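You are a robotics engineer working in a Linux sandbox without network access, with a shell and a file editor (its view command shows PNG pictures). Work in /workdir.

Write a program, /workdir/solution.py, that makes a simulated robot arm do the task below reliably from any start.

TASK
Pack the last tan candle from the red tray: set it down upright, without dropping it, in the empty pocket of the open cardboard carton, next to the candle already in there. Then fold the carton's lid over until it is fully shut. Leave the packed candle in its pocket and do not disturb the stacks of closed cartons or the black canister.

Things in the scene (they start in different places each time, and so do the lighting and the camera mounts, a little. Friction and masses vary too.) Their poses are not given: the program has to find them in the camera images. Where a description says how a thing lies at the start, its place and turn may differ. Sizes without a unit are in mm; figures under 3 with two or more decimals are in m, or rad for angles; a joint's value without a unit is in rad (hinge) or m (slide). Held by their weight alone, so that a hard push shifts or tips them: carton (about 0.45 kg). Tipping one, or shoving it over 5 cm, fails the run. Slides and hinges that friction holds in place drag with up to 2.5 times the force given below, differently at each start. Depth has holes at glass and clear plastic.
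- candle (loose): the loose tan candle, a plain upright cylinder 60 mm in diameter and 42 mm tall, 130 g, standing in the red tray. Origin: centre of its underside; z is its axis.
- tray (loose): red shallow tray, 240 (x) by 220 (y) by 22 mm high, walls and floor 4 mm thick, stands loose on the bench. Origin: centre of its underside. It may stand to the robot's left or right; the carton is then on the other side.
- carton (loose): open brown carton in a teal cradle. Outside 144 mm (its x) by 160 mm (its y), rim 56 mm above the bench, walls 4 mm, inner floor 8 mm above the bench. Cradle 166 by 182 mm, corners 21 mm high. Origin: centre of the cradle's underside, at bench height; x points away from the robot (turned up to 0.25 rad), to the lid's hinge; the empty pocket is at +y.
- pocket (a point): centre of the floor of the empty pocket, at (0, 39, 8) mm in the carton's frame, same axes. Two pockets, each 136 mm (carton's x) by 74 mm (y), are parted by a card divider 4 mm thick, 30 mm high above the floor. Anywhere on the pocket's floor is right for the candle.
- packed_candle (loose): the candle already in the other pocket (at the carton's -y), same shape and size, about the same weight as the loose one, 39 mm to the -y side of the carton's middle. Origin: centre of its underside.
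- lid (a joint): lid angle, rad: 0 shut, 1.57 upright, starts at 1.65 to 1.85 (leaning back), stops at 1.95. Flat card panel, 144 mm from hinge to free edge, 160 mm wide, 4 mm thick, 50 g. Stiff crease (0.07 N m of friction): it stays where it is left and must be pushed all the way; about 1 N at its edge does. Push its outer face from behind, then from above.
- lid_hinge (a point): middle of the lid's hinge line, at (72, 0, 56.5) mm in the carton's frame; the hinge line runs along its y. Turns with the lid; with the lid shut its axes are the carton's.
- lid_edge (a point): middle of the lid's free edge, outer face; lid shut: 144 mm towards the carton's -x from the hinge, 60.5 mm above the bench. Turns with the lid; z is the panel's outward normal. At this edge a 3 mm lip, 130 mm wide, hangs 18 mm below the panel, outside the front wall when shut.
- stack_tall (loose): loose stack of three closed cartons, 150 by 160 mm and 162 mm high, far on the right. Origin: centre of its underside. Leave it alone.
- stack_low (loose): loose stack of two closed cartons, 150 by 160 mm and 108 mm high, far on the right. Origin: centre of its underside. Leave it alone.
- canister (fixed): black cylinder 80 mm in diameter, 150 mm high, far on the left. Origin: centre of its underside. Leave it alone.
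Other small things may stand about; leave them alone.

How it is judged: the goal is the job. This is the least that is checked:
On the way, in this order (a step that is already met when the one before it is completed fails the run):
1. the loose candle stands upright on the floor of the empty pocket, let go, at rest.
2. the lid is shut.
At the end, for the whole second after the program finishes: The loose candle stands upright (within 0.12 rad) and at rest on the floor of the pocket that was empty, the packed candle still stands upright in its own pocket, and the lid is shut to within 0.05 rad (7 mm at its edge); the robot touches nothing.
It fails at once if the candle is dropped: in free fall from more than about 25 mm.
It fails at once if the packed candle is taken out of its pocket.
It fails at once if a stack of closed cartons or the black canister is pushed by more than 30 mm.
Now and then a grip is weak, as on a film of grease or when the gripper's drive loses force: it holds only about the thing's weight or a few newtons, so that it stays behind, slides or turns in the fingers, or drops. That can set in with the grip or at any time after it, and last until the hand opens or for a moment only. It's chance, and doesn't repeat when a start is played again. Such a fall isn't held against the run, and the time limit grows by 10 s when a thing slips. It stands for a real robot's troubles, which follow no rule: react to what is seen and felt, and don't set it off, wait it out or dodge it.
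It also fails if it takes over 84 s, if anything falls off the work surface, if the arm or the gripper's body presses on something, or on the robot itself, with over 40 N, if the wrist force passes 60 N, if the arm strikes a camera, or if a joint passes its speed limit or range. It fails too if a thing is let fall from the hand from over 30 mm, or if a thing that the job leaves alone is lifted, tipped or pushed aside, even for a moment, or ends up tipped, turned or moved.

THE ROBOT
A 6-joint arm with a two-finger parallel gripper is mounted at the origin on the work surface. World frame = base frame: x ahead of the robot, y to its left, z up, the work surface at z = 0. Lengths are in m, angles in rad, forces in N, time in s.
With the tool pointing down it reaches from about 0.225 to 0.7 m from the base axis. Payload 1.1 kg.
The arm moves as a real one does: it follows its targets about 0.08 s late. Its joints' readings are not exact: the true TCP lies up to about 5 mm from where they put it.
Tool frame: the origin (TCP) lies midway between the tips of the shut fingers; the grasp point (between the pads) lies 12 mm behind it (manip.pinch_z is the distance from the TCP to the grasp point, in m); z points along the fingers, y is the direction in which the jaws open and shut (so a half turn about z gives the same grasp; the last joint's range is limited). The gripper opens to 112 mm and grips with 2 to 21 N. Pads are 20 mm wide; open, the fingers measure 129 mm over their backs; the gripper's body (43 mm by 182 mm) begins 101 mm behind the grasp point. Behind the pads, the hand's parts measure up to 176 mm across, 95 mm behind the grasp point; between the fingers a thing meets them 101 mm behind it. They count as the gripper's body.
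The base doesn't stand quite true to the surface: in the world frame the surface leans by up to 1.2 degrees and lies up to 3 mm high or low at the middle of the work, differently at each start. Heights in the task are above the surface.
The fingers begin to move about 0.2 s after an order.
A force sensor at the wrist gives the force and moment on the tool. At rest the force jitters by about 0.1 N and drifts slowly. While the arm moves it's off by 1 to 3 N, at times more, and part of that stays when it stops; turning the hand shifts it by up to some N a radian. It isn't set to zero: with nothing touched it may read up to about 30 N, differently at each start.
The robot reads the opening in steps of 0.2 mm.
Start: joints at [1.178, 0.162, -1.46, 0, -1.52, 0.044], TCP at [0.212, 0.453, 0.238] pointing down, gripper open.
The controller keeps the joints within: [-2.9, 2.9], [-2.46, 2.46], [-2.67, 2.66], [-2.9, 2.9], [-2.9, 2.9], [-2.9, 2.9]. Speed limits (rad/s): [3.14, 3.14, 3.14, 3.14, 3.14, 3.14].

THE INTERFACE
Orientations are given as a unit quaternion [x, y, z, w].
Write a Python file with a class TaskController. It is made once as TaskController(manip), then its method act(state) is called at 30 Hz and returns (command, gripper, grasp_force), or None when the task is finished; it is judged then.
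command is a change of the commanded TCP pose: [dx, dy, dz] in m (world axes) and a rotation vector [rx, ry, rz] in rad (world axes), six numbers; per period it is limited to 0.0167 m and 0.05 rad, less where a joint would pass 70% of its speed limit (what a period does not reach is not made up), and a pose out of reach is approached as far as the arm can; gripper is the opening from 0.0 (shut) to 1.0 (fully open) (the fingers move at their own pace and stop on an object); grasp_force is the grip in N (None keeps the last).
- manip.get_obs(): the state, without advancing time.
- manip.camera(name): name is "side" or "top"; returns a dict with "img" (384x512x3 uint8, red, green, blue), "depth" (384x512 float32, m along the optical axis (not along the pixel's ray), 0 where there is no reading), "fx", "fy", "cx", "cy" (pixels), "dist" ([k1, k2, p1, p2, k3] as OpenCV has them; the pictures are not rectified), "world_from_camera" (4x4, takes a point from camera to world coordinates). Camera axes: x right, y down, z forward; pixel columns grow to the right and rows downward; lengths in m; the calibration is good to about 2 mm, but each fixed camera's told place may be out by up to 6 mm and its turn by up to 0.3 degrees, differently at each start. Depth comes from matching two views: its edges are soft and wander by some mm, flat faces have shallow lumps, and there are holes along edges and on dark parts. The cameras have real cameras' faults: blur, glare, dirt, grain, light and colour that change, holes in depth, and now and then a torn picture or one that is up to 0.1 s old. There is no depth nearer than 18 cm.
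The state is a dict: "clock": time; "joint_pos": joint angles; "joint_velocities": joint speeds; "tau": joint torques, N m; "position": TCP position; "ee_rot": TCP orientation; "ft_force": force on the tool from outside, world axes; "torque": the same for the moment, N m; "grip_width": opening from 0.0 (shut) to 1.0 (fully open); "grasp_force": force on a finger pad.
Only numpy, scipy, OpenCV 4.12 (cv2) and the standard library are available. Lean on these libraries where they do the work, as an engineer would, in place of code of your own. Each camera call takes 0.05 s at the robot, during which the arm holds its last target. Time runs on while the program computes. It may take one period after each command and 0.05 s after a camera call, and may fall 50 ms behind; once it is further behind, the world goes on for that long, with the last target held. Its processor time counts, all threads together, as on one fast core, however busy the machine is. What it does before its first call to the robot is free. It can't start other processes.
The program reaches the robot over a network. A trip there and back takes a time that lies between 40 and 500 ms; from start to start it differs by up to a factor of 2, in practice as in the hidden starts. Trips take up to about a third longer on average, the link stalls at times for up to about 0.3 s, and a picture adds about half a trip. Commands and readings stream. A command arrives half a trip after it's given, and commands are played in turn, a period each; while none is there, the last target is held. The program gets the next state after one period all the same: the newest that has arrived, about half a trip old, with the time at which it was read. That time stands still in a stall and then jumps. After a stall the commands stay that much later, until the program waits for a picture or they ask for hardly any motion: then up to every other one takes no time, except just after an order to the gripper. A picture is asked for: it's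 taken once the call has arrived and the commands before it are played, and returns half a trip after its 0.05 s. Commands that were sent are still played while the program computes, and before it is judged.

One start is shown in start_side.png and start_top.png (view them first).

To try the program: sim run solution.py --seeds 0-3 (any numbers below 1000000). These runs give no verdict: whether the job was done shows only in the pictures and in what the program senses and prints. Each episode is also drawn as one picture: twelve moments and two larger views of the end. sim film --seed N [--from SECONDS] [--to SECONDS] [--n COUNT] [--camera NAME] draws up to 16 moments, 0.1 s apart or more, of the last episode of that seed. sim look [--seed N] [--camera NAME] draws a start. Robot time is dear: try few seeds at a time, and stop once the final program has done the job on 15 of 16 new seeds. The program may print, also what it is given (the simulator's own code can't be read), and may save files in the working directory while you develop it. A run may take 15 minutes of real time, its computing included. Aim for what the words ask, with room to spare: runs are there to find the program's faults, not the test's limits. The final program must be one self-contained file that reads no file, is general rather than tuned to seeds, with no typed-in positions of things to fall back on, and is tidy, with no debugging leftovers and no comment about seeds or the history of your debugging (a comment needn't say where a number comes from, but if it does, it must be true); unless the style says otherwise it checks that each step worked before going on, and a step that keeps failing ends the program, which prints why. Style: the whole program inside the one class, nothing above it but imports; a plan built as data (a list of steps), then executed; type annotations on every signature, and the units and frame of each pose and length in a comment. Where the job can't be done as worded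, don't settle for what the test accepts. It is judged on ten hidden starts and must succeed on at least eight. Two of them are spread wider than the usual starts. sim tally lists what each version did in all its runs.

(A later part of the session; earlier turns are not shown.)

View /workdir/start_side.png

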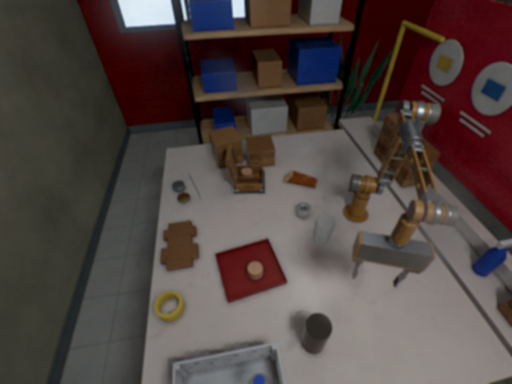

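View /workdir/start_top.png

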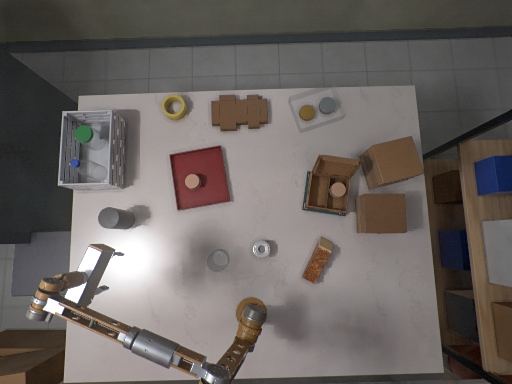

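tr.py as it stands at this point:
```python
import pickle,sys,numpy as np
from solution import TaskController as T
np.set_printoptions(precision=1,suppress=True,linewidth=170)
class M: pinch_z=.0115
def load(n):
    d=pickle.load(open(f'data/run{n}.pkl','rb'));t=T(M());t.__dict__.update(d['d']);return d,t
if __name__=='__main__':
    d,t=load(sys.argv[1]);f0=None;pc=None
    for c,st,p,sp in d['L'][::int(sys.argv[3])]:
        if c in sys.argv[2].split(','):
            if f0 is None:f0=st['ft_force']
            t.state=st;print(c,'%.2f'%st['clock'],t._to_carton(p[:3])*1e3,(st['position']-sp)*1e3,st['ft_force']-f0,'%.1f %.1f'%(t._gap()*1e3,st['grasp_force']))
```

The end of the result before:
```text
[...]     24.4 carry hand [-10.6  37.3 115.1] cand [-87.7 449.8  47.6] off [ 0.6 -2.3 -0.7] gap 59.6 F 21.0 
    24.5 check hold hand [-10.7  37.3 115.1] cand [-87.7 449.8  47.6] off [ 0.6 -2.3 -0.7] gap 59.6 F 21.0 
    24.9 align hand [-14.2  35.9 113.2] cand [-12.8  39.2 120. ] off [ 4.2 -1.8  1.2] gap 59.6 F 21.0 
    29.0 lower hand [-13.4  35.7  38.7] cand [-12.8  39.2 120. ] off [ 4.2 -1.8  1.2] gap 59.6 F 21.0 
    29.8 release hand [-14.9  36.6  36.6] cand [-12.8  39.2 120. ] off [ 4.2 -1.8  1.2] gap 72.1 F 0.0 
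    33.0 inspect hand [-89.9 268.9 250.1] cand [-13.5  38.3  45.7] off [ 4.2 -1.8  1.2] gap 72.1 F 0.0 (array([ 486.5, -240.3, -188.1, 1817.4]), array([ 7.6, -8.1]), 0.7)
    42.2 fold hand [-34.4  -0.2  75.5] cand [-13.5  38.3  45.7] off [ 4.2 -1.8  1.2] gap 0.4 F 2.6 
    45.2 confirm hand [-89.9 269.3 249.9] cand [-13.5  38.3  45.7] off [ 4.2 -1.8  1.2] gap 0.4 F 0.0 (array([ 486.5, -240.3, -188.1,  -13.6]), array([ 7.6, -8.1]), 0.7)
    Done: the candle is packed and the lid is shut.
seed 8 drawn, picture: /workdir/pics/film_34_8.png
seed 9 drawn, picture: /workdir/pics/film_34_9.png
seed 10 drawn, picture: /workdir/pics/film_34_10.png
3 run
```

```bash
cd /workdir; python3 tr.py 8 fold 3 | sed -n 20,70p; sim film --seed 8 --from 36 --to 43 --n 12 --camera side
```

View /workdir/pics/film_34_8.png

```text
fold 35.62 [118.5  26.8 250. ] [-18.2  19.5   1. ] [-2.   0.7 -2.1] 0.4 0.0
fold 35.72 [125.8  14.  248.9] [-17.2  19.    2.6] [-2.   1.4 -2. ] 0.4 0.0
fold 35.82 [131.2   4.6 241.4] [-14.2  15.3   9.4] [ 1.1  0.6 -1.5] 0.4 0.0
fold 35.92 [133.5   0.6 224. ] [-8.2  8.  24.3] [-0.1  1.1 -1.3] 0.4 0.0
fold 36.02 [133.8  -0.  202.7] [-2.6  0.8 37.1] [-0.3  0.8  0. ] 0.4 0.0
fold 36.12 [133.8  -0.  188.5] [-0.4 -2.2 33.3] [-1.6  0.9 -2.1] 0.4 0.0
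fold 36.22 [133.8  -0.  183.8] [-0.8 -2.7 17.2] [-1.8  0.4 -0.3] 0.4 0.0
fold 36.32 [133.8  -0.  183.5] [-1.  -2.7  5. ] [-1.3  0.7 -0.6] 0.4 0.0
fold 36.42 [133.8  -0.  183.5] [-0.5 -2.7  1.4] [-1.7  1.1 -1.1] 0.4 0.0
fold 36.52 [133.8  -0.  183.5] [-0.  -2.2  1. ] [-1.7  1.2 -1.3] 0.4 0.0
fold 36.62 [133.8  -0.  183.5] [ 0.  -1.4  0.6] [-1.6  1.  -0.9] 0.4 0.0
fold 36.72 [133.1   0.  183.6] [ 0.7 -0.6  0.1] [-1.6  1.4 -1. ] 0.4 0.0
fold 36.82 [130.2  -0.  184.2] [ 3.5  0.2 -0.9] [-1.5  1.4 -1.2] 0.4 0.0
fold 36.92 [124.7  -0.  185.4] [ 7.7  1.1 -3.3] [-1.5  1.3 -0.4] 0.4 0.0
fold 37.02 [118.   -0.  186.7] [10.8  2.5 -4.2] [-1.4  0.6 -0.3] 0.4 0.0
fold 37.12 [111.3  -0.  188.1] [12.   3.5 -3.7] [-1.4  0.7 -0.6] 0.4 0.0
fold 37.22 [104.6  -0.  189.5] [12.6  4.1 -2.9] [-1.   0.4 -0.6] 0.4 0.5
fold 37.32 [ 98.    0.  190.7] [12.6  4.4 -2.3] [-0.2  1.2 -1.3] 0.4 0.5
fold 37.42 [ 91.5  -0.  191.6] [12.1  3.2 -1.9] [-0.5  2.3 -1.8] 0.4 0.4
fold 37.52 [ 84.9   0.  192.3] [11.8  2.3 -1.3] [-0.9  1.7 -1.3] 0.4 0.4
fold 37.62 [ 78.4   0.  192.5] [11.6  1.7 -0.6] [-1.1  1.7 -0.7] 0.4 0.4
fold 37.72 [ 71.8   0.  192.5] [11.5  1.4 -0. ] [ 0.7  1.9 -2.3] 0.4 0.4
fold 37.82 [ 65.3   0.  192. ] [11.2  1.3  0.5] [-0.5  1.7 -1.8] 0.4 0.4
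fold 37.92 [ 58.7   0.  191.2] [11.3  1.2  1.3] [-0.8  1.7 -1.5] 0.4 0.4
fold 38.02 [ 52.3  -0.  190. ] [11.6  1.2  2.4] [-0.8  2.5  0.4] 0.4 0.6
fold 38.12 [ 45.9  -0.  188.4] [12.1  1.1  3.8] [-0.4  1.6  1.5] 0.4 0.8
fold 38.22 [ 39.6  -0.  186.5] [13.7  0.7  5.4] [-0.7  0.8  0.2] 0.4 0.9
fold 38.32 [ 33.4  -0.  184.3] [13.9  0.7  7. ] [0.2 0.9 2.4] 0.4 1.3
fold 38.42 [ 27.4   0.  181.7] [11.9  1.   5.8] [1.6 1.4 1.4] 0.4 0.9
fold 38.52 [ 21.5  -0.  178.8] [10.6  1.1  4.9] [0.9 2.3 0.1] 0.4 0.9
fold 38.62 [ 15.9   0.  175.5] [10.8  0.9  6. ] [0.2 1.6 3.4] 0.4 1.3
fold 38.72 [ 10.6  -0.  171.9] [10.5  0.9  7.1] [0.4 0.8 1.7] 0.4 1.3
fold 38.82 [  5.6   0.  167.9] [9.8 1.3 7.1] [0.9 1.1 2.2] 0.4 1.1
fold 38.92 [  0.8   0.  163.7] [8.9 1.3 7. ] [-0.1  0.9  1.7] 0.4 1.0
fold 39.02 [ -3.7   0.  159.1] [8.2 1.2 8. ] [-0.3  0.6  1.4] 0.4 0.9
fold 39.12 [ -8.    0.  154.3] [7.9 1.  9. ] [0.5 1.7 1.1] 0.4 0.8
fold 39.22 [-12.1   0.  149.3] [7.3 0.8 9.3] [-1.4  1.7  0.3] 0.4 0.7
fold 39.32 [-15.8  -0.  144. ] [6.7 0.4 9.3] [0.  1.8 1.3] 0.4 0.7
fold 39.42 [-19.3  -0.  138.5] [6.2 0.2 9.5] [-0.6  0.9  0.4] 0.4 0.6
fold 39.52 [-22.5   0.  132.8] [5.7 0.2 9.7] [ 0.1  0.6 -0.3] 0.4 0.6
fold 39.62 [-25.3   0.  126.9] [ 6.4  0.3 10.6] [-0.   1.1  1.7] 0.4 1.1
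fold 39.72 [-27.8   0.  120.8] [ 7.   0.1 12.3] [0.5 2.2 3. ] 0.4 1.3
fold 39.80 [-30.    0.  114.6] [ 6.   0.3 12.9] [-1.   1.7  1.8] 0.4 1.1
fold 39.80 [-30.6  -0.  112.5] [ 6.7  0.4 15. ] [-1.   1.7  1.8] 0.4 1.1
fold 40.02 [-31.8  -0.  108.2] [2.7 0.7 9.6] [-0.1  1.5  0.8] 0.4 0.7
fold 40.12 [-33.4   0.  101.8] [ 4.5  0.7 14.1] [-0.1  2.1  7.8] 0.4 4.0
fold 43.09 [-11.6 253.9 250. ] [-0.2  0.2 -0.3] [-1.2  1.4 -0.5] 0.4 0.0
fold 43.19 [ -9.4 249.9 250. ] [-2.9  3.9 -0.3] [-1.3  1.5 -0.3] 0.4 0.0
fold 43.29 [ -2.4 237.9 250. ] [-10.7  14.9  -0.2] [-1.4  1.8 -0.6] 0.4 0.0
fold 43.39 [  8.5 218.8 250. ] [-20.4  27.8  -0.2] [-1.5  0.7 -2.4] 0.4 0.0
fold 43.49 [ 20.6 197.7 250. ] [-26.9  33.9   0.6] [-2.4  0.2 -2.3] 0.4 0.0
picture: /workdir/pics/part_0_8.png
```

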